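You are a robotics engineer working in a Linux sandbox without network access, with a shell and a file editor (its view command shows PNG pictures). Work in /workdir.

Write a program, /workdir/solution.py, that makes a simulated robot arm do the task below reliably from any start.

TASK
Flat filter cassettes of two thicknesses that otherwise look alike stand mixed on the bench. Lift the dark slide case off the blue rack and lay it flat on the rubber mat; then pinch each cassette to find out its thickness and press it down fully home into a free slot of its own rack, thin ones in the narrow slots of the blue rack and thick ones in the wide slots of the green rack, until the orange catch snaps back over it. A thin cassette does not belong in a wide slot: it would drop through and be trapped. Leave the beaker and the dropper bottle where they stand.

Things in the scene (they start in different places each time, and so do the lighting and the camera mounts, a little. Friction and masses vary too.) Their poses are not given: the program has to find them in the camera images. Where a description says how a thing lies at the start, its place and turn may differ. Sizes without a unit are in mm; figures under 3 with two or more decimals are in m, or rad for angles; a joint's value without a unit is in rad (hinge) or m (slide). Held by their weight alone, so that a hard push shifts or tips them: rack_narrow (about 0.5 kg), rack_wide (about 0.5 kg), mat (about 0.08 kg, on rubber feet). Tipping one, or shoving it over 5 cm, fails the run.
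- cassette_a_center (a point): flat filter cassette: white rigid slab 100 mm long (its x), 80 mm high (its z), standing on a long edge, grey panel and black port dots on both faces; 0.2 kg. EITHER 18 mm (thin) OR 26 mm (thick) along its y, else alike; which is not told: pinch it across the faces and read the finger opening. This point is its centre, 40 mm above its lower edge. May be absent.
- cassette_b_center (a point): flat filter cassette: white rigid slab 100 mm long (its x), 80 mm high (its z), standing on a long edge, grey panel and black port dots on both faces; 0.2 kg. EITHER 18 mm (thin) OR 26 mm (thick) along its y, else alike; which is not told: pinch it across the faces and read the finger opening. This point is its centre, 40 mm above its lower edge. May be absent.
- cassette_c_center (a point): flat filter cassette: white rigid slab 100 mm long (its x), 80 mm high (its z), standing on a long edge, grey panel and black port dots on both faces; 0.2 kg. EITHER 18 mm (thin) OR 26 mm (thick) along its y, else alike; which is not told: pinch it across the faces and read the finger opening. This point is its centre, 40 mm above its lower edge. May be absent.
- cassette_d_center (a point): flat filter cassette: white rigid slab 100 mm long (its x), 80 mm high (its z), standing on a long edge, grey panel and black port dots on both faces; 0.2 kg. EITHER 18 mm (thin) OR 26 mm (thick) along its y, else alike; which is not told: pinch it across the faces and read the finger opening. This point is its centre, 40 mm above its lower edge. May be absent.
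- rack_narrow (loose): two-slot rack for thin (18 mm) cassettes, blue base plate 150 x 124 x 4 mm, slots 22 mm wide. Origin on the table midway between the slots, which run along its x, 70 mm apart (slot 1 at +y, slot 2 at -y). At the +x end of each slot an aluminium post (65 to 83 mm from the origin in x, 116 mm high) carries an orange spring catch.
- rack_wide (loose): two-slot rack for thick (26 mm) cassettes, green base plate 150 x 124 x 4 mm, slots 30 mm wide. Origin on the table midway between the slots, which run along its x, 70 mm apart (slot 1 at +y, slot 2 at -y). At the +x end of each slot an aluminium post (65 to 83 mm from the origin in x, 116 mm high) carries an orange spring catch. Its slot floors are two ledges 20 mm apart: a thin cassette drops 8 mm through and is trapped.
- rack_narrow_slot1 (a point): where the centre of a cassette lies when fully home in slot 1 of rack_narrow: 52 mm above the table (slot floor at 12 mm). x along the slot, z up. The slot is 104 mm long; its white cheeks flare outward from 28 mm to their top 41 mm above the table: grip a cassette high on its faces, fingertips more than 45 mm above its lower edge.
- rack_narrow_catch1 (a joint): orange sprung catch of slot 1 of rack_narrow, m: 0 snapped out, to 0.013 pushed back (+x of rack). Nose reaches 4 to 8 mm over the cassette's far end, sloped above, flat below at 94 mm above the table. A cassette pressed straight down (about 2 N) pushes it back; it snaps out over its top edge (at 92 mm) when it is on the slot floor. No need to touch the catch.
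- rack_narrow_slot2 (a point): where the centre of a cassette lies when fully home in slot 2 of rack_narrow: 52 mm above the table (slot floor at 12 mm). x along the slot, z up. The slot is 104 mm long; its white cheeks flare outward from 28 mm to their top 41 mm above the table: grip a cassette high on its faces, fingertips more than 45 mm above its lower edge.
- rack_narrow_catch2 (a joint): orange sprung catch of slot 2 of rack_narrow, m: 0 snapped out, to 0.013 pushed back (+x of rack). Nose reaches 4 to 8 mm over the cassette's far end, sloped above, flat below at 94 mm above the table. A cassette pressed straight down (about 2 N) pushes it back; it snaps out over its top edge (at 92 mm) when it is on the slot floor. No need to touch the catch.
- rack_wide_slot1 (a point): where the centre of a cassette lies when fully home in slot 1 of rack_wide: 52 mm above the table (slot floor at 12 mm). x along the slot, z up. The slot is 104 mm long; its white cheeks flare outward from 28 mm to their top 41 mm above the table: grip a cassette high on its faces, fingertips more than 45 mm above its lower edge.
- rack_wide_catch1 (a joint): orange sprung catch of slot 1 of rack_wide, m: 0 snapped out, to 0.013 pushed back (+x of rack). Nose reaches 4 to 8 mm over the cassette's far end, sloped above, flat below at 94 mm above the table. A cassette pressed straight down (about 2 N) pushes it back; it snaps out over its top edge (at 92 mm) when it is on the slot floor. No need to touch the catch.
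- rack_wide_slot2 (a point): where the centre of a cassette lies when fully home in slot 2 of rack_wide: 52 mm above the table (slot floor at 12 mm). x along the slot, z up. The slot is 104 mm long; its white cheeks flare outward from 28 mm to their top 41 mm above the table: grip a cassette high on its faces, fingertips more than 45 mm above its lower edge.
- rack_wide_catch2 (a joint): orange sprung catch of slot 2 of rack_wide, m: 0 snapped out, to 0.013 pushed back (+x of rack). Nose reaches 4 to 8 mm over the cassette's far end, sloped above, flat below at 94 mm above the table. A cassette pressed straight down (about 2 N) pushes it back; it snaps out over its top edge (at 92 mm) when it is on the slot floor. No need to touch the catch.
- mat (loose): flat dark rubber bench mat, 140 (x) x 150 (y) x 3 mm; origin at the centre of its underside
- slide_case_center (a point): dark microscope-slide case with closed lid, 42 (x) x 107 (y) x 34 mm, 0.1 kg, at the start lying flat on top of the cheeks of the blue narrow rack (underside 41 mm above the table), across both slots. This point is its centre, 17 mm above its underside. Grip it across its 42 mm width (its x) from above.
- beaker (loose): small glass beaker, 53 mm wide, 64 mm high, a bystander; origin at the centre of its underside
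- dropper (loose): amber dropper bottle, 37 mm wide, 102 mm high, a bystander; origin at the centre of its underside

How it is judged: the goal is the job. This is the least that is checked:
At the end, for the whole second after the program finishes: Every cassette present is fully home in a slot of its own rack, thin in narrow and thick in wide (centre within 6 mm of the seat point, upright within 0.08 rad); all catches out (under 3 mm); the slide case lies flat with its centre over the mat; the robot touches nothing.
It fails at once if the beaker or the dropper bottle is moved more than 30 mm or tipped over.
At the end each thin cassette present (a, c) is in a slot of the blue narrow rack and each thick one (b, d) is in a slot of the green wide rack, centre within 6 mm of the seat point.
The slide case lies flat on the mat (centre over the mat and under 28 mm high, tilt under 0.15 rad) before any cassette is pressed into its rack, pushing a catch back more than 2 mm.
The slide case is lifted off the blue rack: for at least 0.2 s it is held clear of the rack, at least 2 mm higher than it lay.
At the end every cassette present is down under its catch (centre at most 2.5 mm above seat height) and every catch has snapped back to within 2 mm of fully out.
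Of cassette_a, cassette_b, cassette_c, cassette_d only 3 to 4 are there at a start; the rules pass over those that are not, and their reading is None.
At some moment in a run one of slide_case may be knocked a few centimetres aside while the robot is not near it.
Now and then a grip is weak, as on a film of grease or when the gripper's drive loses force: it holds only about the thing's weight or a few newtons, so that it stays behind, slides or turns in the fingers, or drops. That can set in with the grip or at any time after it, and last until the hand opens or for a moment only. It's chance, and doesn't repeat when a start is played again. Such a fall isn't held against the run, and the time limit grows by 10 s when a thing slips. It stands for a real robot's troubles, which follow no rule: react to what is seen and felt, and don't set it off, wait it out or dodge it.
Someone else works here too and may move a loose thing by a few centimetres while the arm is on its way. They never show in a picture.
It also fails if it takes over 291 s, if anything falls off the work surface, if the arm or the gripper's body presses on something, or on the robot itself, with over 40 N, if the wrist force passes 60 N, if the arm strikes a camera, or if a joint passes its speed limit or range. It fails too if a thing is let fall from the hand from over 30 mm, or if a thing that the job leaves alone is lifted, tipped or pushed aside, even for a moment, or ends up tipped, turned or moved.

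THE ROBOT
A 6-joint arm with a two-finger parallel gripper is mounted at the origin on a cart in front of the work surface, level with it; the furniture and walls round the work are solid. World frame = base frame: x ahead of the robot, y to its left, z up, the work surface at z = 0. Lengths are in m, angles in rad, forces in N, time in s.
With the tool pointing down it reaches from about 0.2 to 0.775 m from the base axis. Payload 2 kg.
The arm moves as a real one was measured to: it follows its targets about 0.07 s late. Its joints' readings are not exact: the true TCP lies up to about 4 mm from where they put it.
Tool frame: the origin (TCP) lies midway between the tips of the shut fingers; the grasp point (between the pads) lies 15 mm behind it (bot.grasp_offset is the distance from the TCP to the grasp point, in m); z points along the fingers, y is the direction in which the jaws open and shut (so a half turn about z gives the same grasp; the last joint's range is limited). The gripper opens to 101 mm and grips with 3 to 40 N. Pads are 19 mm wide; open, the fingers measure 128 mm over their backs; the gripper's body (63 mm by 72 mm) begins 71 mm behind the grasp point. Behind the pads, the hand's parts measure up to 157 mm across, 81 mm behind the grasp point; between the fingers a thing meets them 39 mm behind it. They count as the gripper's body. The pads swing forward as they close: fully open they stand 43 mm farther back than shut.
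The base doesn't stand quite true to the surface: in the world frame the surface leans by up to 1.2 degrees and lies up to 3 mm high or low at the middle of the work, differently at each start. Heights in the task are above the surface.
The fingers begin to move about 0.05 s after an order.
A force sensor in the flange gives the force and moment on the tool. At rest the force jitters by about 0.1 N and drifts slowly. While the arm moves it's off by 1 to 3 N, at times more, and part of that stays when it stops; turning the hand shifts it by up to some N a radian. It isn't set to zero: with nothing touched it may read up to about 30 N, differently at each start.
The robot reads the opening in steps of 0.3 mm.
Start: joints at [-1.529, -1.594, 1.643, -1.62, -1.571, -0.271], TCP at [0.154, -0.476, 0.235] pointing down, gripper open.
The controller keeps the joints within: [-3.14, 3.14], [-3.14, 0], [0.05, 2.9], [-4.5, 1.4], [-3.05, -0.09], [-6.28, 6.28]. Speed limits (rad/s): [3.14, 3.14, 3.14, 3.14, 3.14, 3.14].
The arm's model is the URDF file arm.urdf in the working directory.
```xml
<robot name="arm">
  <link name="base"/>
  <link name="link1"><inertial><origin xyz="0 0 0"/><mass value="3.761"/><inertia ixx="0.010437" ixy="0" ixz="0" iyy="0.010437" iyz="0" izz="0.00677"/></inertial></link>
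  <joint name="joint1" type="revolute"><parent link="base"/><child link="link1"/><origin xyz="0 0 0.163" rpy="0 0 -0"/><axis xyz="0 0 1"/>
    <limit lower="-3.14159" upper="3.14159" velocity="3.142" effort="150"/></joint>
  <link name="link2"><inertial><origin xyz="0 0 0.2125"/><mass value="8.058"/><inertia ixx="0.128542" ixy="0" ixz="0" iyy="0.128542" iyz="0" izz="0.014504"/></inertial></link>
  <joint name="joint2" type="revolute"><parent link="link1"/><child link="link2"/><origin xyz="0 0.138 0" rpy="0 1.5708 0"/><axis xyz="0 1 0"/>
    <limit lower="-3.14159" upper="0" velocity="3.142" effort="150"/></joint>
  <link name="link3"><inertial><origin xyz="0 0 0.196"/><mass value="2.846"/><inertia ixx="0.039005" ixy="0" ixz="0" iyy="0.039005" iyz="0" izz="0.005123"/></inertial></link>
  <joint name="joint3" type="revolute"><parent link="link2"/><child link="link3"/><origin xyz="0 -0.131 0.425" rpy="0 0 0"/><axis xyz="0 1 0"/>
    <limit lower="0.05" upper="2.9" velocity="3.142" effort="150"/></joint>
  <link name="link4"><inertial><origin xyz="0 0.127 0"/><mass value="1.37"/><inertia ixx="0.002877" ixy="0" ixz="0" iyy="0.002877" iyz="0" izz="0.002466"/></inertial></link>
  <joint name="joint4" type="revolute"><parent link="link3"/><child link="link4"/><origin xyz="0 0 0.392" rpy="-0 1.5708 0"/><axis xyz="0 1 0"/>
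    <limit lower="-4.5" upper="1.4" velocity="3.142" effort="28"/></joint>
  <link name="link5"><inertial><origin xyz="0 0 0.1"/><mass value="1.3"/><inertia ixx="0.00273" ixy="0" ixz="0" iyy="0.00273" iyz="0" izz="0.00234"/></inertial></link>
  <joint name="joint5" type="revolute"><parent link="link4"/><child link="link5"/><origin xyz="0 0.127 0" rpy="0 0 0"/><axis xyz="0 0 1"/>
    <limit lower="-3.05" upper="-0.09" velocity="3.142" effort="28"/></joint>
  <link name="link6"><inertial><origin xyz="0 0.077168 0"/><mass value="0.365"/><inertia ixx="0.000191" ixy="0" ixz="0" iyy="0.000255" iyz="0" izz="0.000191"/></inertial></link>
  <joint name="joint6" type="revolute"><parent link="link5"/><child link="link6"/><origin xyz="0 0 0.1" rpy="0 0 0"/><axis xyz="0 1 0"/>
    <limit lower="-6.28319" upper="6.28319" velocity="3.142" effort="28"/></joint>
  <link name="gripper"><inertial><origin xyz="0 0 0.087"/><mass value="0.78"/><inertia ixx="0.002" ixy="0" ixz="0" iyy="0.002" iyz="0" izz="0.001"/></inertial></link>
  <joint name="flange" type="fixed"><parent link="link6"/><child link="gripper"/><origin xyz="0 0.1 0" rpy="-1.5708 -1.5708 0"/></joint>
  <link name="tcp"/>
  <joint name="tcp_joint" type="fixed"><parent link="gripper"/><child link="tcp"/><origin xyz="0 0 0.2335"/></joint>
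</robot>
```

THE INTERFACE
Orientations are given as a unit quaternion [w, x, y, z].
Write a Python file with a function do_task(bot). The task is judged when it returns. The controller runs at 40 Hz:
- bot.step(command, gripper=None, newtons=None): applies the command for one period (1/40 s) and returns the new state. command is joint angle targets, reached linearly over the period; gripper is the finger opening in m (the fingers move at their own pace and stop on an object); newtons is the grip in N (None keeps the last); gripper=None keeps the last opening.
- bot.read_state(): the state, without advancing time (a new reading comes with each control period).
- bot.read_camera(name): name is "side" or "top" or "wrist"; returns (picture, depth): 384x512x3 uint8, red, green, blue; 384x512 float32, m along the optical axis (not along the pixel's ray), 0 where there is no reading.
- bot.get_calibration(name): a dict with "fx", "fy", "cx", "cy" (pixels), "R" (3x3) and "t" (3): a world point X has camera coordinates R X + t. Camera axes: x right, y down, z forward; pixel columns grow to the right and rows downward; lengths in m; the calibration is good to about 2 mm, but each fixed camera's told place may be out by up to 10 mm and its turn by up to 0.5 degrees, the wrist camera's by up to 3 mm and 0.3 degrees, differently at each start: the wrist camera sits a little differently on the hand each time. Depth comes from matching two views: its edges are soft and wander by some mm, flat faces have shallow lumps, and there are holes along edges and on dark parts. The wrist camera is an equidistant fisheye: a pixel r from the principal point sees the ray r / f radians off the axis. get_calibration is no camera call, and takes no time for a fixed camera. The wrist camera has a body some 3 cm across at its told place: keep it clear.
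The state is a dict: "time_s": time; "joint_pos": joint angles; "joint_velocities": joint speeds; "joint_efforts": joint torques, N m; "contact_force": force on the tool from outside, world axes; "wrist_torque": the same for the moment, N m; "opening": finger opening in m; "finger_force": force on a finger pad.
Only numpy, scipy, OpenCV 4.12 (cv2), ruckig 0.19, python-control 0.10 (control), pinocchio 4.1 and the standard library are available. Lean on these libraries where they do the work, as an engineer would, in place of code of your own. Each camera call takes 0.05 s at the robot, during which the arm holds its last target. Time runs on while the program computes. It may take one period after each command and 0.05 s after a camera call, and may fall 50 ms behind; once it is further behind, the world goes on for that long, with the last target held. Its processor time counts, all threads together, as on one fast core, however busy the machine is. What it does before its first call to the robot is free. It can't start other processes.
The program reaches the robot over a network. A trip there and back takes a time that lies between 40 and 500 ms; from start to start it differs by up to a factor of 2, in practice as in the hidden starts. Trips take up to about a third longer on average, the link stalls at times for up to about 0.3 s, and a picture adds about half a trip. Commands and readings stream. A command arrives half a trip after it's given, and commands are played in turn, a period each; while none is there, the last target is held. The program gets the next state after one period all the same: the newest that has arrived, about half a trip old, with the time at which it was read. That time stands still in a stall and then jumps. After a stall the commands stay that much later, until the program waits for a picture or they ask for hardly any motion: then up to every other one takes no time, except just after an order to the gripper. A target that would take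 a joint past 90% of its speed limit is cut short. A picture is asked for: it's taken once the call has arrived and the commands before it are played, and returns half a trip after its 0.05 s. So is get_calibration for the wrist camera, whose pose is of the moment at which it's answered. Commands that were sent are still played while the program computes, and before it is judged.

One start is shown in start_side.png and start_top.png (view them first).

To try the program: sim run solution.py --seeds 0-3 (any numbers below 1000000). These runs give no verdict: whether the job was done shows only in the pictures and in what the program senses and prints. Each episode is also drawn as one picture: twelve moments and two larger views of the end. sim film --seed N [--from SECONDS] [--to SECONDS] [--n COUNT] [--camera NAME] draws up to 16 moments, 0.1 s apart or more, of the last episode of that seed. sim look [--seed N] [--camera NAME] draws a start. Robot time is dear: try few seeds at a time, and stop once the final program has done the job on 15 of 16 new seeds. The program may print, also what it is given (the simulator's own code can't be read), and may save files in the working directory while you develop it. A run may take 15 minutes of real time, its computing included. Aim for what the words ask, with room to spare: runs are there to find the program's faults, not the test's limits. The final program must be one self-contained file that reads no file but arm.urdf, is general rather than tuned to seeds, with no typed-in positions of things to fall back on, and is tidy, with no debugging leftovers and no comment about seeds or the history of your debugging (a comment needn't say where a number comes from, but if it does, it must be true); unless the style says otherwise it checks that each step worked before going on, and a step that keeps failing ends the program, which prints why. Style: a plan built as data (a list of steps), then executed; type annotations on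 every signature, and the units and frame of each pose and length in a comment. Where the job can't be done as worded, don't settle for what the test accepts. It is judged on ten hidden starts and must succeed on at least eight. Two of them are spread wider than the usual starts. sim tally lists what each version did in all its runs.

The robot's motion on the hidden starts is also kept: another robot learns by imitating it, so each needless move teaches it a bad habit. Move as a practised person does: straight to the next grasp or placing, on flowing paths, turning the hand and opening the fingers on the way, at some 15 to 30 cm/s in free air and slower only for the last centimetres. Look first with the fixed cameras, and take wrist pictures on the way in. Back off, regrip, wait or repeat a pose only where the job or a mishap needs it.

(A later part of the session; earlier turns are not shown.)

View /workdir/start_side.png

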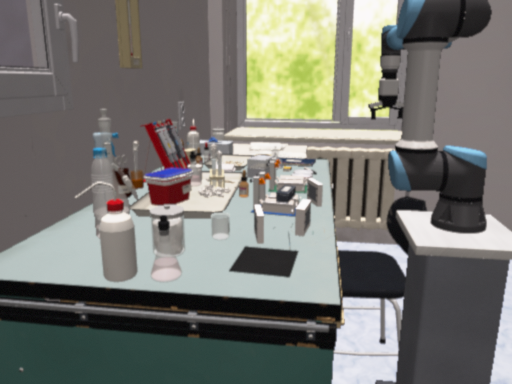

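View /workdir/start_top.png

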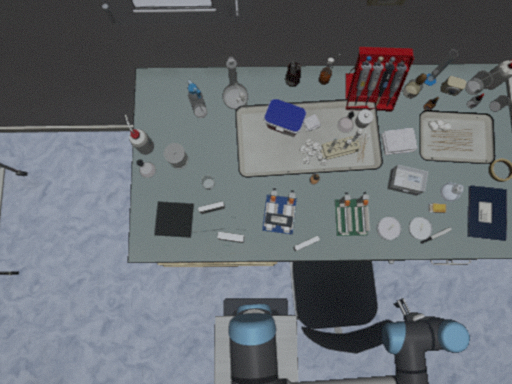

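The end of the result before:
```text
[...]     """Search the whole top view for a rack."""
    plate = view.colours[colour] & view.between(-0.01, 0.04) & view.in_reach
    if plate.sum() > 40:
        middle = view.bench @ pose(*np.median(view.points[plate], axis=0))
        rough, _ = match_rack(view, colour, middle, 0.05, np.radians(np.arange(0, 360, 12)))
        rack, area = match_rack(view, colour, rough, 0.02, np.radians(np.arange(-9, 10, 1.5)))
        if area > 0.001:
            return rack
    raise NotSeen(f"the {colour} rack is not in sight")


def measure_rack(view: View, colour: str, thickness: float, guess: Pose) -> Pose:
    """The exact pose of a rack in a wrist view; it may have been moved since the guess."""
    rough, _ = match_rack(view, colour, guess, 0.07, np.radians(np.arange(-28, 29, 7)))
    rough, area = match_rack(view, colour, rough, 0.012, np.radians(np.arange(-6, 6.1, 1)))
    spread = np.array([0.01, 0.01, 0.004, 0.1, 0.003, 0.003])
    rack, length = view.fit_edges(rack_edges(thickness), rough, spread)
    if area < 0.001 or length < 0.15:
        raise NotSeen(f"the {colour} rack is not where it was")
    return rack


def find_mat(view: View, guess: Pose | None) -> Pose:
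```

```bash
cd /workdir; sed -n 420,860p solution.py
```

```bash
cd /workdir; sed -n 860,1300p solution.py
```

```bash
cd /workdir; grep -l "seed 2[01]" /tmp/bash_jobs.*/*/stdout 2>/dev/null | xargs ls -t | head -5; for f in $(grep -l "seed 21[0-5]\|seed 20[0-9]" /tmp/bash_jobs.*/*/stdout 2>/dev/null | xargs ls -tr); do echo == $f; cat $f | cut -c1-330; done | head -220; sim film --help
```

```text
def find_mat(view: View, guess: Pose | None) -> Pose:
    """The mat's pose: near the guess, or without one at the largest dark patch of the bench."""
    rubber = view.dark & view.between(-0.015, 0.015)
    if guess is None:
        count, labels, stats, _ = cv2.connectedComponentsWithStats(np.uint8(rubber & view.in_reach))
        if count < 2:
            raise NotSeen("the mat is not in sight")
        patch = labels == 1 + np.argmax(stats[1:, cv2.CC_STAT_AREA])
        guess = view.bench @ pose(*np.median(view.points[patch], axis=0))
    layers = [(rubber - 1.0 * view.bare, MAT_TOP, [MAT])]
    mat, area = view.match(layers, guess, 0.06, np.radians(np.arange(-45, 45, 5)))
    if area < (0.005 if view.camera.fisheye else 0.010):  # from the wrist, the held case hides part of it
        raise NotSeen("the mat is not in sight")
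    return mat


def find_case(view: View, guess: Pose, levels: Iterable[float]) -> Pose:
    """The slide case in the top view, near the guess, with its lid at one of these heights (m)."""
    ends = [(LID[0], -0.032, *LID[2:]), (0.032, LID[1], *LID[2:])]  # dark, either side of the label
    best = (guess, 0.0)
    for level in levels:
        lid = view.between(level - 0.014, level + 0.014)
        layers = [(lid - 1.0 * view.between(-0.02, level - 0.022), level, [LID]),
                  (2.0 * (lid & (view.brightness < 0.65)) - 2.0 * (view.brightness > 0.9), level, ends)]
        case, area = view.match(layers, guess, 0.12, np.radians(np.arange(-90, 90, 7.5)))
        if area > best[1]:
            best = (case @ pose(z=level), area)
    if best[1] < 0.0025:
        raise NotSeen("the slide case is not in sight")
    return best[0]


def measure_case(view: View, guess: Pose) -> Pose:
    """The slide case in a wrist view; it may have been knocked aside, and may be tilted."""
    raised = view.between(0.02, 0.1)
    dark = (raised & (view.brightness < 0.65)).astype(np.uint8)
    rims, _ = cv2.findContours(dark, cv2.RETR_EXTERNAL, cv2.CHAIN_APPROX_SIMPLE)
    filled = cv2.drawContours(dark, rims, -1, 1, cv2.FILLED) > 0  # takes in the white label
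    lids = [face.pose for face in view.faces(raised & filled) if face.measures(CASE_LENGTH, CASE_WIDTH, 0.007)]
    if not lids:
        raise NotSeen("the slide case is not where it was")
    lid = lids[nearest(lids, guess)]
    return lid if lean(lid, view.bench) > 0.12 else upright(view.bench, lid, height_in(view.bench, lid))


def find_standing(view: View) -> list[Pose]:
    """The cassettes that stand on the bench on a long edge."""
    found: list[Pose] = []
    # Cutting higher up separates close neighbours that blur together.
    for below in (0.012, 0.008) if view.camera.fisheye else (0.028, 0.020, 0.014):
        mask = view.between(CASSETTE_HEIGHT - below, CASSETTE_HEIGHT + 0.016) & (view.brightness > 0.8)
        for top in view.faces(mask):
            if (top.measures(CASSETTE_LENGTH, (THIN + THICK) / 2, 0.006 + view.camera.tolerance)
                    and top.height < CASSETTE_HEIGHT + 0.007
                    and all(distance(top.pose, other) > 0.02 for other in found)):
                found.append(upright(view.bench, top.pose, CASSETTE_HEIGHT))
    return found


def find_propped(view: View) -> list[Pose]:
    """The cassettes in a wrist view that have a long edge uppermost, at whatever height and slant."""
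    tops = view.faces(view.between(0.05, 0.13) & (view.brightness > 0.8))
    return [top.pose for top in tops if top.measures(CASSETTE_LENGTH, (THIN + THICK) / 2, 0.007)]


def find_fallen(view: View) -> list[Face]:
    """The upper faces of the cassettes in a wrist view that lie on a face or stand on a short edge."""
    on_end = view.faces(view.between(CASSETTE_LENGTH - 0.005, CASSETTE_LENGTH + 0.005) & ~view.dark)
    found = [face for face in on_end if face.measures(CASSETTE_HEIGHT, (THIN + THICK) / 2, 0.008)]
    for low, high in ((0.012, 0.031), (0.012, 0.115), (0.045, 0.115)):  # on the bench, leaning, on a rack
        for face in view.faces(view.between(low, high)):
            if (face.measures(CASSETTE_LENGTH, CASSETTE_HEIGHT, 0.006)
                    and all(distance(face.pose, other.pose) > 0.02 for other in found)):
                found.append(face)
    return found


def find_in_slot(view: View, slot: Pose) -> Pose | None:
    """The cassette that stands in a slot (its pose on the bench), fully home or not."""
    over = inside(apply(inverse(slot), view.world), (-0.045, 0.040, -0.008, 0.008))
    points = apply(inverse(slot), view.world[over & view.between(0.075, 0.125) & ~view.dark])
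    if len(points) < 400:
        return None
    slope, _, height = fit_plane(points, 0.002)
    if np.sum(np.abs(points[:, 2] - slope * points[:, 0] - height) < 0.002) < 400:
        return None
    return slot @ pose(z=height - CASSETTE_HEIGHT, pitch=-np.arctan(slope)) @ pose(z=CASSETTE_HEIGHT)


def find_held(view: View, hand: Pose, length: float, width: float) -> Pose:
    """The centre of the top of the thing between the fingers (its size in m), in the hand frame."""
    points = apply(inverse(hand), view.world[view.valid & ~view.colours["orange"]])
    points = points[inside(points, (-0.05, 0.08, -width / 2, width / 2), 0.004) & (np.abs(points[:, 0]) > 0.013)
                    & (np.abs(points[:, 2] - 0.02) < 0.045)]
    if len(points) > 500:
        slope, _, height = fit_plane(points, 0.002)
        top = pose(z=height, pitch=-np.arctan(slope))
        points = apply(inverse(top), points)
        points = points[(np.abs(points[:, 2]) < 0.002) & (points[:, 0] > 0)]
        if len(points) > 300:
            end, middle = np.percentile(points[:, 0], 99), np.percentile(points[:, 1], (5, 95)).mean()
            return top @ pose(end - length / 2, middle)
    raise StepFailed("nothing is seen between the fingers")


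def measure_held(view: View, hand: Pose, thickness: float) -> Pose:
    """The exact pose of the held cassette, in the hand frame."""
    guess = hand @ find_held(view, hand, CASSETTE_LENGTH, thickness)
    end, side, bottom = CASSETTE_LENGTH / 2, thickness / 2, -CASSETTE_HEIGHT
    edges = outline((-end, end, -side, side), 0.0, 1)[:3] + [Edge((end, -side, bottom), (end, side, bottom))]
    edges += [Edge((end, s, 0.0), (end, s, bottom)) for s in (-side, side)]
    cassette, length = view.fit_edges(edges, guess, np.array([0.005, 0.005, 0.0005, 0.002, 0.02, 0.002]))
    if length < 0.06:
        raise StepFailed("the held cassette cannot be made out")
    return inverse(hand) @ cassette


def catch_travel(view: View, slot: Pose) -> float:
    """How far the catch of a slot (its pose on the bench) is pushed back, m."""
    along = np.arange(0.030, 0.064, 0.0002)
    line = np.dstack(np.broadcast_arrays(along, np.linspace(-0.004, 0.004, 9)[:, None], NOSE_LEVEL))
    orange = cv2.remap(view.colours["orange"].astype(np.float32), view.pixels(slot, line).astype(np.float32),
                       None, cv2.INTER_LINEAR).mean(axis=0) > 0.5
    return float(along[np.argmax(orange) if orange.any() else -1] - NOSE_X)


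def plan_grasp(view: View, top: Pose, width: float, bite: float, opening: float,
               off_centre: float = 0.024) -> tuple[Pose, float]:
    """The hand's pose and its opening (m) for pinching a thing of this width `bite` below its top (m).

    Where a neighbour is in their way the fingers open less, keep to one side, take it up to
    `off_centre` (m) from its middle, or take it shallower."""
    around = view.world[view.steady() & view.between(0.01, POST_TOP + 0.005)]
    around = around[np.linalg.norm(around[:, :2] - top[:2, 3], axis=1) < 0.12]
    tight = width + 0.012
    shifts = off_centre * np.array([0, -1, 1, -2, 2, -3, 3]) / 3
    fits = ((opening, 0.0), (tight, 0.0), (tight, 0.003), (tight, -0.003))  # opening and sideways shift, m
    for depth, x, (gap, y) in product((bite, 0.55 * bite), shifts, fits):
        hand = top @ pose(x, y, -depth - setback(width))
        along, across, up = apply(inverse(hand), around).T
        above_tips = up - setback(gap)
        backs = gap / 2 + np.interp(above_tips, (0.022, 0.030, 0.045), (0.015, 0.023, 0.031))
        beside = (np.abs(across) > gap / 2 - 0.001) & (np.abs(across) < backs)
        if np.count_nonzero(beside & (above_tips > -0.003) & (np.abs(along) < 0.016)) < 15:
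            return hand, gap
    raise StepFailed("there is no room for the fingers")


class Relief:
    """Heights above the bench on a grid, for keeping a tilted hand clear of its surroundings."""
    CELL, SIZE = 0.005, 480  # m; cells a side, with the robot's base in the middle

    def __init__(self, bench: Pose, views: list[View], moved: Face) -> None:
        """The first view shows the whole bench; the later ones update it. The `moved` thing is left out."""
        self.to_bench = inverse(bench)
        heights = np.full((self.SIZE, self.SIZE), -1.0, np.float32)  # m; -1 where nothing was seen
        for view in views:
            seen = view.steady() & (view.height > -0.015) & (view.height < 0.5)
            if view is not views[0]:  # leave out the robot, with a border
                robot = view.valid & (view.height > POST_TOP + 0.01)
                seen &= cv2.dilate(np.uint8(robot), np.ones((9, 9), np.uint8)) == 0
            points = view.world[seen]
            box = (-moved.length / 2, moved.length / 2, -moved.width / 2, moved.width / 2)
            own = inside(apply(inverse(moved.pose), points), box, 2.5 * view.camera.tolerance)
            fresh = np.full_like(heights, -1.0)
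            np.maximum.at(fresh, self.cells(points), np.where(own, 0.0, view.height[seen]))
            heights = np.where((fresh > -1) & (heights < POST_TOP + 0.02), fresh, heights)
        self.highest = cv2.dilate(heights, np.ones((5, 5), np.uint8))
        self.on_bench = cv2.erode(self.highest, np.ones((17, 17), np.uint8)) > -1  # well in from its edges

    def cells(self, points: Array) -> tuple[Array, Array]:
        """The grid's indices of points (m, world frame)."""
        index = np.clip(apply(self.to_bench, points)[..., :2] / self.CELL + self.SIZE / 2, 0, self.SIZE - 1).astype(int)
        return index[..., 0], index[..., 1]

    def room(self, frames: Array, points: Array) -> Array:
        """For each pose, the least height (m) of the points (m, that pose's frame) over anything on the bench."""
        world = np.einsum("nij,pj->npi", frames[:, :3, :3], points) + frames[:, None, :3, 3]
        below = self.highest[self.cells(world)]
        return np.where(below > 0.012, apply(self.to_bench, world)[..., 2] - below, 1.0).min(axis=1)

    def room_for_hand(self, hands: Array, opening: float, margin: float = 0.0) -> Array:
        """The room (m) under the hand at each pose and this opening (m); -1 where it is not within reach."""
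        room, reachable = np.full(len(hands), -1.0), within_reach(hands, margin)
        room[reachable] = self.room(hands[reachable], hand_shape(opening))
        return room


def lattice(box: Box, heights: Iterable[float]) -> Array:
    """Points (m, the box's frame) at most 2 cm apart that cover a box at each height."""
    xs, ys = (np.linspace(low, high, math.ceil((high - low) / 0.02) + 1) for low, high in (box[:2], box[2:]))
    return np.array([(x, y, z) for x in xs for y in ys for z in heights])


def hand_shape(opening: float) -> Array:
    """Points (m, hand frame) that fill the fingers at this opening (m), the hand, its camera and the wrist."""
    tips, side = setback(opening), opening / 2
    return np.vstack([lattice((-0.01, 0.01, -side - 0.014, side + 0.014), (tips - 0.01, tips + 0.015)),
                      lattice((-0.015, 0.015, -side - 0.03, side + 0.03), (tips + 0.04, 0.09)),
                      lattice((-0.036, 0.036, -0.04, 0.04), np.arange(0.09, 0.24, 0.025)),
                      lattice((0.07, 0.11, -0.037, 0.003), (0.155, 0.19)),
                      lattice((-0.06, 0.06, -0.06, 0.06), (0.24, 0.30, 0.36))])


def within_reach(hands: Array, margin: float = 0.0) -> Array:
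    """Which of these hand poses leave the wrist at a comfortable distance from the base axis, by a margin (m)."""
    radius = np.linalg.norm(hands[:, :2, 3] + 0.333 * hands[:, :2, 2], axis=1)
    return (radius > 0.28 + margin) & (radius < 0.73 - margin)


# ---------------------------------------------------------------- moving

@dataclass(frozen=True)
class Waypoint:
    """A pose for the hand to pass through."""
    hand: Pose
    speed: float  # on the way to it, m/s
    opening: float | None = None  # ordered on setting out for it, m


class Arm:
    """The robot, commanded and read in terms of the hand frame."""

    def __init__(self, bot: Any) -> None:
        self.model = pin.buildModelFromUrdf("arm.urdf")
        self.data = self.model.createData()
        self.tcp = self.model.getFrameId("tcp")
        self.bot = bot
        self.state: dict[str, Any] = bot.read_state()
        self.target = np.array(self.state["joint_pos"])  # the last command, rad
        self.pushes: deque[float] = deque([self.state["contact_force"][2]], maxlen=3)  # world z, N
        self.load: float | None = None  # width of the thing between the fingers, m
        self.lost_at: Pose | None = None  # where the hand was when the load slipped out
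        self.top_camera = Camera(bot.get_calibration("top"), fisheye=False)
        self.wrist_camera = Camera(bot.get_calibration("wrist"), fisheye=True)
        self.mount = inverse(self.hand) @ self.wrist_camera.told  # wrist camera, hand frame

    def forward(self, joints: Array) -> Pose:
        """The hand's pose at these joint angles (rad)."""
        pin.framesForwardKinematics(self.model, self.data, joints)
        return self.data.oMf[self.tcp].homogeneous @ pose(roll=np.pi)

    def solve(self, hand: Pose, joints: Array) -> Array:
        """The joint angles (rad) for a hand pose, found from those of a pose close by."""
        flip = pose(roll=np.pi)
        for _ in range(10):
            error = pin.log6(pin.SE3(flip @ inverse(self.forward(joints)) @ hand @ flip)).vector
            if np.abs(error).max() < 1e-5:
                if np.all(joints > self.model.lowerPositionLimit) and np.all(joints < self.model.upperPositionLimit):
                    return joints
                break
            joints = joints + np.linalg.solve(pin.computeFrameJacobian(self.model, self.data, joints, self.tcp), error)
        raise StepFailed("the way leads out of the arm's reach")

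    @property
    def hand(self) -> Pose:
        """Where the joint readings put the hand."""
        return self.forward(np.array(self.state["joint_pos"]))

    @property
    def opening(self) -> float:
        """Finger opening, m."""
        return self.state["opening"]

    @property
    def push(self) -> float:
        """Upward force on the tool, N, free of single spikes but with the sensor's offset."""
        return float(np.median(self.pushes))

    def step(self, opening: float | None = None, grip: float | None = None) -> None:
        """Send the target for one period, with any order for the fingers (m, N)."""
        self.state = self.bot.step(self.target, gripper=opening, newtons=grip)
        self.pushes.append(self.state["contact_force"][2])
        if self.load is not None and self.opening < self.load - 0.006:
            self.load, self.lost_at = None, self.hand

    def route(self, waypoints: list[Waypoint]) -> tuple[Array, list[Waypoint]]:
        """Straight legs through the waypoints: per period, the hand's coordinates and the leg's goal."""
        samples, goals = [coordinates(self.forward(self.target))[None]], [waypoints[0]]
        for waypoint in waypoints:
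            start = samples[-1][-1]
            change = coordinates(waypoint.hand) - start
            change[3:] = wrap(change[3:])
            if abs(change[3]) > 1.0 and abs(self.target[0] - self.target[5] + change[3]) > 3.9:
                change[3] -= math.copysign(2 * np.pi, change[3])  # the long way round unwinds the last joint
            tilt = max(abs(start[4]), abs(start[4] + change[4]))  # a leaning hand swings the wrist as it turns
            turning = np.abs(change[3:]).sum() * (1 + tilt / 2) / TURN_RATE
            seconds = max(np.linalg.norm(change[:3]) / waypoint.speed, turning)
            count = max(1, round(seconds / PERIOD))
            samples.append(np.linspace(start, start + change, count + 1)[1:])
            goals += [waypoint] * count
        return np.vstack(samples), goals

    def move(self, waypoints: list[Waypoint], force: float = 20.0) -> bool:
        """Flow through the waypoints, with rounded corners, and stop at the last.

        Halts and returns True when something pushes the tool up with more than `force` (N).
        Brakes smoothly if the load is lost."""
        path, goals = self.route(waypoints)
        weights = np.hanning(round(BLEND / PERIOD) + 2)[1:-1]
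        recent = deque([path[0]] * len(weights), maxlen=len(weights))
        zero, last, tick = self.push, len(path) - 1, 0
        while tick < last + len(weights):
            recent.append(path[min(tick, last)])
            self.target = self.solve(pose(*np.average(recent, axis=0, weights=weights)), self.target)
            self.step(goals[int(np.clip(tick - len(weights) // 2, 0, last))].opening)
            if self.push - zero > force:
                self.yield_to_contact()
                return True
            if self.lost_at is not None:
                last = min(last, tick)
            tick += 1
        return False

    def set_down(self, waypoints: list[Waypoint], force: float) -> None:
        """Flow through the waypoints, then feel on downwards until the load bears `force` (N).

        The target never runs far ahead of the readings, so a stalled link cannot build up force."""
        zero = self.push
        if self.move(waypoints, force=9.0):
            return
        start, sent = self.forward(self.target), 0.0
        for _ in range(120):
            gone = start[2, 3] - self.hand[2, 3]
            if self.push - zero > force or gone > 0.009 or self.lost_at is not None:
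                break
            sent = float(np.clip(gone + LEAD, sent, sent + CREEP * PERIOD))
            self.target = self.solve(pose(z=-sent) @ start, self.target)
            self.step()
        self.yield_to_contact()

    def yield_to_contact(self) -> None:
        """Take the target back to where the arm was last read, which takes off the pressure."""
        self.target = np.array(self.state["joint_pos"])
        self.step()

    def settle(self) -> None:
        """Wait until the readings have caught up with the target."""
        for _ in range(30):
            self.step()
            if (np.abs(self.state["joint_velocities"]).max() < 0.02
                    and np.abs(self.state["joint_pos"] - self.target).max() < 0.004):
                break

    def pinch(self, widths: Iterable[float], grip: float) -> float:
        """Close the fingers with a force (N) and return which of the widths (m) they have taken."""
        before = self.opening
        readings: deque[tuple[float, float]] = deque([(self.state["time_s"], before)], maxlen=4)  # (s, m)
        for _ in range(80):
            self.step(0.0, grip)
            if self.state["time_s"] > readings[-1][0]:
                readings.append((self.state["time_s"], self.opening))
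            if self.opening < before - 0.002 and abs(readings[0][1] - self.opening) < 0.0004:
                break
        found = self.opening
        for width in widths:
            if abs(found - width) < 0.003:
                self.load = width
                return width
        self.release(before - found)
        raise StepFailed(f"the fingers closed to {found * 1000:.0f} mm")

    def release(self, by: float = 0.012) -> None:
        """Open the fingers by a length (m), and wait until they are clear of what they held."""
        self.load, before = None, self.opening
        for _ in range(60):
            self.step(min(before + by, FULL_OPENING))
            if self.opening > min(before + 0.005, FULL_OPENING - 0.002):
                return
        raise StepFailed("the fingers do not open")

    def wrist_view(self) -> View:
        """A picture from the wrist camera, taken at rest."""
        self.settle()
        picture, depth = self.bot.read_camera("wrist")
        self.state = self.bot.read_state()
        return View(self.wrist_camera, self.hand @ self.mount, picture, depth)

    def top_view(self, correction: Pose) -> View:
        """A picture from the top camera, whose told pose is shifted by `correction`."""
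        return View(self.top_camera, correction @ self.top_camera.told, *self.bot.read_camera("top"))


# ---------------------------------------------------------------- the job

@dataclass(frozen=True)
class Hold:
    """How a cassette is gripped in one of its postures; lengths in m."""
    length: float  # of its upper face, along that face's x
    height: float  # of its upper face
    widths: tuple[float, ...]  # what the jaws may close on
    opening: float
    tips: Pose  # of the fingers, in the frame of its upper face

    @property
    def hand(self) -> Pose:
        """The hand, in the frame of the upper face."""
        return self.tips @ pose(z=-setback(max(self.widths)))


UPRIGHT = Hold(CASSETTE_LENGTH, CASSETTE_HEIGHT, (THIN, THICK), CASSETTE_OPENING, pose(z=-CASSETTE_BITE))
ON_END = Hold(CASSETTE_HEIGHT, CASSETTE_LENGTH, (THIN, THICK), CASSETTE_OPENING, pose(-0.012, z=-0.028, pitch=-0.87))
ON_FACE = {size: Hold(CASSETTE_LENGTH, size, (CASSETTE_HEIGHT,), FULL_OPENING, pose(-0.01, z=-bite, pitch=-np.pi / 4))
           for size, bite in ((THIN, 0.010), (THICK, 0.013))}


class Job:
    """What is known of the bench, and the actions that the plan is made of."""

    def __init__(self, arm: Arm) -> None:
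        self.arm = arm
        self.home = arm.hand  # out of the top camera's way
        self.correction: Pose = np.eye(4)  # from where the top camera sees things to where the hand finds them
        self.aligned = False
        self.overview = arm.top_view(self.correction)  # the last top view with the arm out of the way
        self.bench = self.overview.bench
        self.racks = {size: find_rack(self.overview, colour) for size, colour in RACK_FOR.items()}
        self.mat = find_mat(self.overview, None)
        self.case = find_case(self.overview, self.racks[THIN], LID_LEVELS)
        self.cassettes = find_standing(self.overview)  # those that wait on the bench
        self.free = [(size, y) for size in RACK_FOR for y in SLOT_Y]  # slots: thickness, y in the rack frame; m
        self.chosen = self.free[0]  # the slot that the held cassette goes to
        self.held: Pose = np.eye(4)  # the held cassette, hand frame
        self.origin: Pose = np.eye(4)  # where the held cassette stood
        self.carrying_case = False  # whether the load, or the last one, is the case

    # -- getting about

    def check_load(self) -> None:
        """Fail if the load has slipped out, and note that it is to be looked for under that spot."""
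        if self.arm.lost_at is None:
            return
        spot, self.arm.lost_at = upright(self.bench, self.arm.lost_at, CASSETTE_HEIGHT), None
        if self.carrying_case:
            self.case = self.case if distance(spot, self.case) < 0.05 else spot
        else:
            self.cassettes.append(self.origin if distance(spot, self.origin) < 0.05 else spot)
        raise StepFailed("it slipped out of the fingers")

    def wrist_view(self) -> View:
        """A wrist picture, provided that the load is still there."""
```

```text
        """A wrist picture, provided that the load is still there."""
        view = self.arm.wrist_view()
        self.check_load()
        return view

    def travel(self, goal: Pose, opening: float | None = None) -> None:
        """Rise clear of everything and go to the goal."""
        start = self.arm.forward(self.arm.target)
        rise = min(height_in(self.bench, goal), self.safe_height()) - 0.008 - height_in(self.bench, start)
        way = [Waypoint(pose(*self.bench[:3, 2] * rise) @ start, TRAVEL)] if rise > 0.005 else []
        bumped = self.arm.move(way + [Waypoint(goal, TRAVEL, opening)])
        self.check_load()
        if bumped:
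            raise StepFailed("the hand ran into something")

    def safe_height(self) -> float:
        """The height of the TCP above the bench (m) at which the hand and its load clear everything."""
        if self.arm.load is None:
            return CLEARANCE - 0.005
        return CLEARANCE + (CASE_HEIGHT - CASE_BITE if self.carrying_case else CASSETTE_HEIGHT - CASSETTE_BITE)

    def look(self, guess: Pose, opening: float | None, find: Callable[[View, Pose], Pose]) -> tuple[Pose, View]:
        """Go over a thing and find it with the wrist camera; follow it if it has been moved far."""
        for _ in range(3):
            self.travel(upright(self.bench, guess, self.safe_height()), opening)
            view = self.wrist_view()
            self.bench = view.bench
            found = facing(find(view, guess), heading(guess))
            if distance(found, guess) < 0.035 and abs(wrap(heading(found) - heading(guess))) < 0.5:
                return found, view
            guess = found
        raise StepFailed("it does not stay in one place")

    def grasp(self, view: View, top: Pose, widths: tuple[float, ...], bite: float, opening: float) -> None:
        """Come down on a thing of one of these widths and pinch it; the rest is as for plan_grasp."""
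        hand, gap = plan_grasp(view, top, max(widths), bite, opening)
        way = [Waypoint(hand @ pose(z=bite + 0.015), APPROACH, gap), Waypoint(hand, 0.7 * APPROACH)]
        if self.arm.move(way, force=9.0):
            raise StepFailed("the fingers came down on something")
        self.arm.pinch(widths, GRIP if abs((inverse(top) @ hand)[0, 3]) < 0.005 else FIRM_GRIP)

    def set_down(self, hand: Pose) -> None:
        """Lower the load to where the hand's pose has it resting, and on until it does."""
        heights = [(0.06, TRAVEL), (0.02, APPROACH), (0.002, ENTER)]  # (m, m/s)
        self.arm.set_down([Waypoint(pose(z=height) @ hand, speed) for height, speed in heights], force=4.0)
        self.check_load()

    def search(self) -> None:
        """Get out of the top camera's way and find everything afresh."""
        self.travel(self.home)
        self.overview = view = self.arm.top_view(self.correction)
        self.racks = {size: find_rack(view, colour) for size, colour in RACK_FOR.items()}
        self.mat = find_mat(view, None)
        standing = find_standing(view)
        for top in standing:
            if self.cassettes:
                self.cassettes.pop(nearest(self.cassettes, top))
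        self.cassettes += standing  # those not seen standing may have fallen over where they were
        if not (self.carrying_case and self.arm.load):
            self.case = find_case(view, self.case, LID_LEVELS)

    # -- the slide case

    def see_case(self, view: View, guess: Pose) -> Pose:
        """The case in a wrist view; the first such view also serves to align the cameras."""
        if not self.aligned:
            self.align_cameras(view)
        return measure_case(view, guess)

    def align_cameras(self, view: View) -> None:
        """Shift all that the top camera saw by its error at the blue rack."""
        self.aligned = True
        rack = measure_rack(view, RACK_FOR[THIN], THIN, self.racks[THIN])
        if distance(rack, self.racks[THIN]) < 0.025:
            self.correction = shift = pose(*(rack[:3, 3] - self.racks[THIN][:3, 3]))
            self.mat, self.racks[THICK] = shift @ self.mat, shift @ self.racks[THICK]
            self.cassettes = [shift @ cassette for cassette in self.cassettes]
            first = self.overview
            self.overview = View(first.camera, shift @ first.eye, first.picture, first.depth)
        self.racks[THIN] = rack

    def lift_case(self) -> None:
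        """Take hold of the slide case across its width; the next step's travel lifts it."""
        self.carrying_case = True
        self.case, view = self.look(facing(self.case, heading(self.arm.hand)), FULL_OPENING, self.see_case)
        self.grasp(view, self.case, (CASE_WIDTH,), CASE_BITE, CASE_OPENING)

    def middle_of_mat(self, turned_as: Pose) -> Pose:
        """The mat's centre, with the heading of another pose."""
        return self.mat @ pose(yaw=heading(turned_as) - heading(self.mat))

    def see_mat(self, view: View, guess: Pose) -> Pose:
        """Update the mat from a wrist view and return where the case should go."""
        self.mat = find_mat(view, self.mat)
        return self.middle_of_mat(guess)

    def lay_case(self) -> None:
        """Carry the case to the middle of the mat, see that it is down, and let go."""
        spot, view = self.look(self.middle_of_mat(self.arm.hand), None, self.see_mat)
        lid = find_held(view, self.arm.hand, CASE_LENGTH, CASE_WIDTH)
        self.set_down(spot @ pose(z=MAT_TOP + CASE_HEIGHT) @ inverse(lid))
        view = self.wrist_view()
        self.case = self.arm.hand @ find_held(view, self.arm.hand, CASE_LENGTH, CASE_WIDTH)
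        if height_in(view.bench, self.case) > MAT_TOP + CASE_HEIGHT + 0.008:
            raise StepFailed("the case is not down on the mat")
        self.arm.release()
        self.arm.mount = pose(y=-lid[1, 3]) @ self.arm.mount  # the jaws centre a load: this offset is the camera's

    def case_is_on_mat(self, view: View) -> bool:
        """Whether a top view shows the case with its centre safely over the mat."""
        with suppress(NotSeen):  # partly hidden by the arm, the mat counts as lying where it was last seen
            self.mat = find_mat(view, self.mat)
        self.case = find_case(view, self.case, [MAT_TOP + CASE_HEIGHT])
        return bool(inside((inverse(self.mat) @ self.case)[:3, 3], MAT, -0.012))

    def glance(self) -> list[Step]:
        """See from above whether a cassette has been moved, or the case knocked aside.

        What the arm hides keeps its last known place."""
        view = self.arm.top_view(self.correction)
        for top in find_standing(view):
            if self.cassettes and distance(self.cassettes[index := nearest(self.cassettes, top)], top) < 0.05:
                self.cassettes[index] = top
        try:
            if self.case_is_on_mat(view):
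                return []
        except NotSeen:
            return []
        return [LIFT_CASE, LAY_CASE] if self.arm.load is None else [PUT_BACK, LIFT_CASE, LAY_CASE, PINCH, CARRY]

    def check_case(self) -> list[Step]:
        """Have the case laid again unless it is seen on the mat."""
        return [] if self.case_is_on_mat(self.arm.top_view(self.correction)) else [LIFT_CASE, LAY_CASE, WITHDRAW]

    # -- the cassettes

    def slot(self, which: tuple[float, float]) -> Pose:
        """A slot's pose at the level of the bench."""
        return self.racks[which[0]] @ pose(y=which[1])

    def see_slot(self, view: View, guess: Pose | None = None) -> Pose:
        """Update the chosen slot's rack from a wrist view and return the slot."""
        size = self.chosen[0]
        self.racks[size] = measure_rack(view, RACK_FOR[size], size, self.racks[size])
        return self.slot(self.chosen)

    def see_cassette(self, view: View, guess: Pose) -> Pose:
        """The cassette nearest to the guess: standing on the bench or, after a drop, in a slot or propped up."""
        tops = find_standing(view)
        if tops and distance(tops[nearest(tops, guess)], guess) < 0.05:
            return tops[nearest(tops, guess)]
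        for slot in self.free:
            if distance(self.slot(slot), guess) < 0.06:
                self.chosen = slot
                if (top := find_in_slot(view, self.see_slot(view))) is not None:
                    return top
        slots = [self.slot((size, y)) for size in RACK_FOR for y in SLOT_Y]
        tops += [top for top in find_propped(view) if all(distance(top, other) > 0.02 for other in slots + tops)]
        if not tops or distance(tops[nearest(tops, guess)], guess) > 0.12:
            raise StepFailed("the cassette does not stand where it was", STAND_UP)
        return tops[nearest(tops, guess)]

    def pinch_cassette(self) -> None:
        """Take hold of the nearest cassette; the finger opening tells its thickness."""
        if not self.cassettes:
            raise NotSeen("no cassette is known to be left")
        self.carrying_case = False
        guess = self.cassettes[nearest(self.cassettes, self.arm.hand)]
        towards = np.mean([heading(frame) for frame in (self.arm.hand, *self.racks.values())])
        self.origin, view = self.look(facing(guess, towards), LOOK_OPENING, self.see_cassette)
        self.cassettes[nearest(self.cassettes, self.origin)] = self.origin
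        self.grasp(view, self.origin, (THIN, THICK), CASSETTE_BITE, CASSETTE_OPENING)
        self.cassettes.pop(nearest(self.cassettes, self.origin))
        self.held = inverse(self.arm.hand) @ self.origin

    def lower_edge(self, slot: Pose) -> Array:
        """The middle of the held cassette's lower edge; m, in the slot's frame."""
        return (inverse(slot) @ self.arm.hand @ self.held @ pose(z=-CASSETTE_HEIGHT))[:3, 3]

    def is_between_cheeks(self) -> bool:
        """Whether the held cassette's lower edge is down in the chosen slot."""
        x, y, z = self.lower_edge(self.slot(self.chosen))
        return math.hypot(x, y) < 0.008 and z < CHEEK_TOP - 0.005

    def carry_cassette(self) -> None:
        """Bring the held cassette over a free slot of its rack and measure both in one picture."""
        slots = [slot for slot in self.free if slot[0] == self.arm.load]
        if not slots:
            raise StepFailed("its rack is full")
        self.chosen = slots[nearest([self.slot(slot) for slot in slots], self.arm.hand)]
        if self.is_between_cheeks():  # it fell into the slot, and the catch may already hold one end
            return
        _, view = self.look(self.slot(self.chosen), None, self.see_slot)
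        self.held = measure_held(view, self.arm.hand, self.chosen[0])

    def press_cassette(self) -> None:
        """Press the held cassette down past the catch, see that it has snapped out, and let go."""
        slot = self.slot(self.chosen)
        # Heights of its lower edge (m, slot frame), each with the speed on the way there (m/s).
        heights = [(POST_TOP + 0.006, APPROACH), (CHEEK_TOP + 0.004, 0.8 * APPROACH), (SLOT_FLOOR + 0.002, ENTER)]
        start = max(self.lower_edge(slot)[2], SLOT_FLOOR + 0.003)
        self.arm.set_down([Waypoint(slot @ pose(x=-0.001, z=height + CASSETTE_HEIGHT) @ inverse(self.held), speed)
                           for height, speed in heights if height < start], force=7.0)
        view = self.wrist_view()
        slot = self.see_slot(view)
        top = find_in_slot(view, slot)
        if top is None:
            raise StepFailed("the cassette did not enter the slot", CARRY)
        self.held = inverse(self.arm.hand) @ top
        proud = height_in(view.bench, top) - SLOT_FLOOR - CASSETTE_HEIGHT
        if proud > 0.0035 or lean(top, view.bench) > 0.04 or catch_travel(view, slot) > 0.0018:
            remedy = REGRIP if self.is_between_cheeks() else CARRY
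            raise StepFailed("the catch has not snapped over the cassette", remedy)
        self.arm.release()
        self.free.remove(self.chosen)

    def regrip(self) -> None:
        """Take a fresh hold of a cassette that stands in its slot."""
        self.arm.release()
        view = self.wrist_view()
        top = find_in_slot(view, self.see_slot(view))
        if top is None:
            raise StepFailed("the cassette is not in the slot")
        self.arm.move([Waypoint(top @ pose(z=-CASSETTE_BITE), ENTER)], force=9.0)
        self.arm.pinch([self.chosen[0]], GRIP)
        self.held = inverse(self.arm.hand) @ top

    def put_back(self) -> None:
        """Stand the held cassette where it came from, to free the hand."""
        hand = self.origin @ inverse(self.held)
        self.travel(upright(self.bench, hand, self.safe_height()))
        self.set_down(hand)
        self.arm.release()
        self.cassettes.append(self.origin)

    # -- a cassette that has fallen over

    def see_fallen(self, view: View, guess: Pose) -> Pose:
        """The upper face of the fallen cassette nearest to the guess, or else of a standing one close by."""
        tops = [face.pose for face in find_fallen(view)]
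        tops = tops or [top for top in find_standing(view) if distance(top, guess) < 0.15]
        if not tops:
            raise NotSeen("the cassette is not in sight")
        return tops[nearest(tops, guess)]

    def stand_up(self) -> list[Step]:
        """Look for a missing cassette with the fingers wide open. If it has fallen over, tip it from
        its face onto a short edge, and from there onto a long edge."""
        guess = self.cassettes[nearest(self.cassettes, self.arm.hand)]
        for _ in range(3):
            try:
                found, view = self.look(facing(guess, heading(self.arm.hand) / 2), FULL_OPENING, self.see_fallen)
            except NotSeen:
                return [SEARCH]
            self.cassettes[nearest(self.cassettes, guess)] = found
            faces = find_fallen(view)
            if not faces:
                return []
            guess = self.tip_over(view, faces[nearest([face.pose for face in faces], found)])
            if abs(height_in(self.bench, guess) - CASSETTE_HEIGHT) < 0.005:
                return []
        raise StepFailed("the cassette is still not upright")

    def tip_over(self, view: View, face: Face) -> Pose:
        """Grip a fallen cassette with the hand leaning one way and set it down leaning the other way,
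        a quarter turn on. One that is hemmed in or propped up is only laid flat in a free place.

        Returns the pose of its new upper face."""
        relief = Relief(view.bench, [self.overview, self.arm.top_view(self.correction), view], face)
        on_end = face.width < CASSETTE_HEIGHT / 2
        hold = ON_END if on_end else ON_FACE[THICK if abs(face.height - THICK) < 0.004 else THIN]
        resting = on_end or (face.height < THICK + 0.008 and lean(face.pose, view.bench) < 0.1)
        top = facing(upright(view.bench, face.pose, face.height) if resting else face.pose, heading(self.arm.hand))
        tops = np.array([top, top @ pose(yaw=np.pi)])
        room = relief.room_for_hand(tops @ hold.hand, hold.opening)
        if resting and room.max() > 0.012:
            top = tops[np.argmax(np.minimum(room, 0.03))]
            grasp, opening = top @ hold.hand, hold.opening
            landing = pose(z=hold.length / 2, pitch=np.pi / 2) @ pose(z=hold.height / 2) @ hold.hand
            following = UPRIGHT if on_end else ON_END
            new_top = pose(z=hold.length, yaw=0.0 if on_end else np.pi / 2)
        elif not on_end:
            grasp, opening = plan_grasp(view, top, CASSETTE_HEIGHT, 0.013, hold.opening, off_centre=0.036)
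            following, new_top = hold, pose(z=hold.height)
            landing = new_top @ inverse(top) @ grasp
        else:
            raise StepFailed("there is no room to tip the cassette over")
        spot = self.free_spot(relief, top, (landing, hold.opening), (new_top, following))

        self.travel(pose(z=CLEARANCE + 0.01 - height_in(self.bench, grasp)) @ grasp, opening)
        if self.arm.move([Waypoint(pose(z=0.03) @ grasp, APPROACH), Waypoint(grasp, ENTER)], force=9.0):
            raise StepFailed("the fingers came down on something")
        self.arm.pinch(hold.widths, FIRM_GRIP)
        self.origin = self.cassettes.pop(nearest(self.cassettes, top))
        self.travel(pose(z=CLEARANCE + 0.01) @ spot @ landing)
        self.set_down(spot @ landing)
        self.arm.release(opening - self.arm.opening)
        self.arm.settle()
        self.cassettes.append(spot @ new_top)
        return self.cassettes[-1]

    def free_spot(self, relief: Relief, near: Pose, landing: tuple[Pose, float], after: tuple[Pose, Hold]) -> Pose:
        """An open place on the bench, close to `near`, for setting a cassette down and taking it up again.

        `landing` is the hand's pose and opening (m) on letting go; `after` is the pose of the cassette's
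        upper face and the next hold on it. Both poses are in the frame of the place."""
        offsets = np.arange(-0.5, 0.51, 0.025)
        centre = upright(self.bench, near, 0.0)
        places = np.array([centre @ pose(x, y) for x in offsets for y in offsets])
        places = places[relief.on_bench[relief.cells(places[:, :3, 3])] & within_reach(places)]
        off_mat = np.linalg.norm(places[:, :2, 3] - self.mat[:2, 3], axis=1) > 0.15
        places = places[off_mat & (relief.room(places, lattice((-0.06, 0.06, -0.06, 0.06), [0.0])) > 0)]
        turns = np.arange(-3, 5) * np.pi / 4
        spots = np.concatenate([places @ pose(yaw=turn) for turn in turns])
        next_room = [relief.room_for_hand(spots @ after[0] @ pose(yaw=side) @ after[1].hand, after[1].opening, 0.01)
                     for side in (0.0, np.pi)]
        room = np.minimum(relief.room_for_hand(spots @ landing[0], landing[1]), np.maximum(*next_room) - 0.01)
        if not np.any(room > 0.012):
            raise StepFailed("there is no free place to stand the cassette")
        effort = np.linalg.norm(spots[:, :2, 3] - near[:2, 3], axis=1) + 0.05 * np.abs(np.repeat(turns, len(places)))
        return spots[np.argmax(np.where(room > 0.012, 10 * np.minimum(room, 0.04) - effort, -np.inf))]

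    # -- the end

    def withdraw(self) -> None:
        """Rise clear of everything."""
        self.travel(upright(self.bench, self.arm.hand, self.safe_height()))
        self.arm.settle()

    def check_bench(self) -> None:
        """Fail if a cassette is still standing on the bench."""
        view = self.arm.top_view(self.correction)
        self.cassettes += [top for top in find_standing(view)
                           if all(distance(top, other) > 0.07 for other in (*self.racks.values(), *self.cassettes))]
        if self.cassettes and self.free:
            raise StepFailed("a cassette is left on the bench", PINCH, CARRY, PRESS, WITHDRAW)


# ---------------------------------------------------------------- the plan

@dataclass(frozen=True)
class Step:
    """One entry of the plan."""
    name: str
    action: Callable[[Job], list[Step] | None]  # may return further steps, to be taken next
    after_slip: tuple[Step, ...] = ()  # the steps that put its load back into the hand


SEARCH = Step("search the bench", Job.search)
LIFT_CASE = Step("take the slide case", Job.lift_case)
LAY_CASE = Step("lay the slide case on the mat", Job.lay_case, (LIFT_CASE,))
GLANCE = Step("glance over the bench", Job.glance)
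PINCH = Step("pinch a cassette", Job.pinch_cassette)
CARRY = Step("carry the cassette to its rack", Job.carry_cassette, (PINCH,))
PRESS = Step("press the cassette home", Job.press_cassette, (PINCH, CARRY))
REGRIP = Step("grip the cassette afresh", Job.regrip)
PUT_BACK = Step("put the cassette back", Job.put_back, (PINCH,))
STAND_UP = Step("stand the cassette up", Job.stand_up)
WITHDRAW = Step("withdraw", Job.withdraw)
CHECK_BENCH = Step("check that no cassette is left", Job.check_bench)
CHECK_CASE = Step("check that the slide case is on the mat", Job.check_case)


def make_plan(cassettes: int) -> list[Step]:
    """The steps of the job for this many cassettes."""
    plan = [LIFT_CASE, LAY_CASE, PINCH, CARRY, GLANCE, PRESS]
    plan += [GLANCE, PINCH, CARRY, PRESS] * (cassettes - 1)
    return plan + [WITHDRAW, CHECK_BENCH, CHECK_CASE]


def execute(job: Job, plan: list[Step]) -> None:
    """Take the steps in turn. One that fails is tried again after its remedy, up to ATTEMPTS times."""
    todo = deque((step, 0) for step in plan)  # each with the number of times it has failed
    while todo:
        step, failures = todo.popleft()
        try:
            further = step.action(job) or []
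            if further:
                print(f"At {job.arm.state['time_s']:.0f} s, adding: {', '.join(extra.name for extra in further)}.")
            todo.extendleft((extra, 0) for extra in reversed(further))
        except StepFailed as failure:
            if failures + 1 == ATTEMPTS:
                print(f"Stopped: could not {step.name}: {failure}.")
                return
            print(f"At {job.arm.state['time_s']:.0f} s, trying again to {step.name}: {failure}.")
            if job.arm.load is None and step.after_slip:
                remedy = step.after_slip
            elif isinstance(failure, NotSeen) and step is not SEARCH:
                remedy = (SEARCH,)
            else:
                remedy = failure.remedy
            todo.extendleft(reversed([*((extra, failures) for extra in remedy), (step, failures + 1)]))
    print(f"Done: {len(RACK_FOR) * len(SLOT_Y) - len(job.free)} cassettes are home and the slide case is on the mat.")


def do_task(bot: Any) -> None:
    """Survey the bench from above, build the plan and carry it out."""
    arm = Arm(bot)
    for _ in range(ATTEMPTS):
        try:
            job = Job(arm)
        except StepFailed as failure:
            print(f"The survey failed: {failure}.")
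        else:
            execute(job, make_plan(len(job.cassettes)))
            return
    print("Stopped: could not survey the bench.")
```

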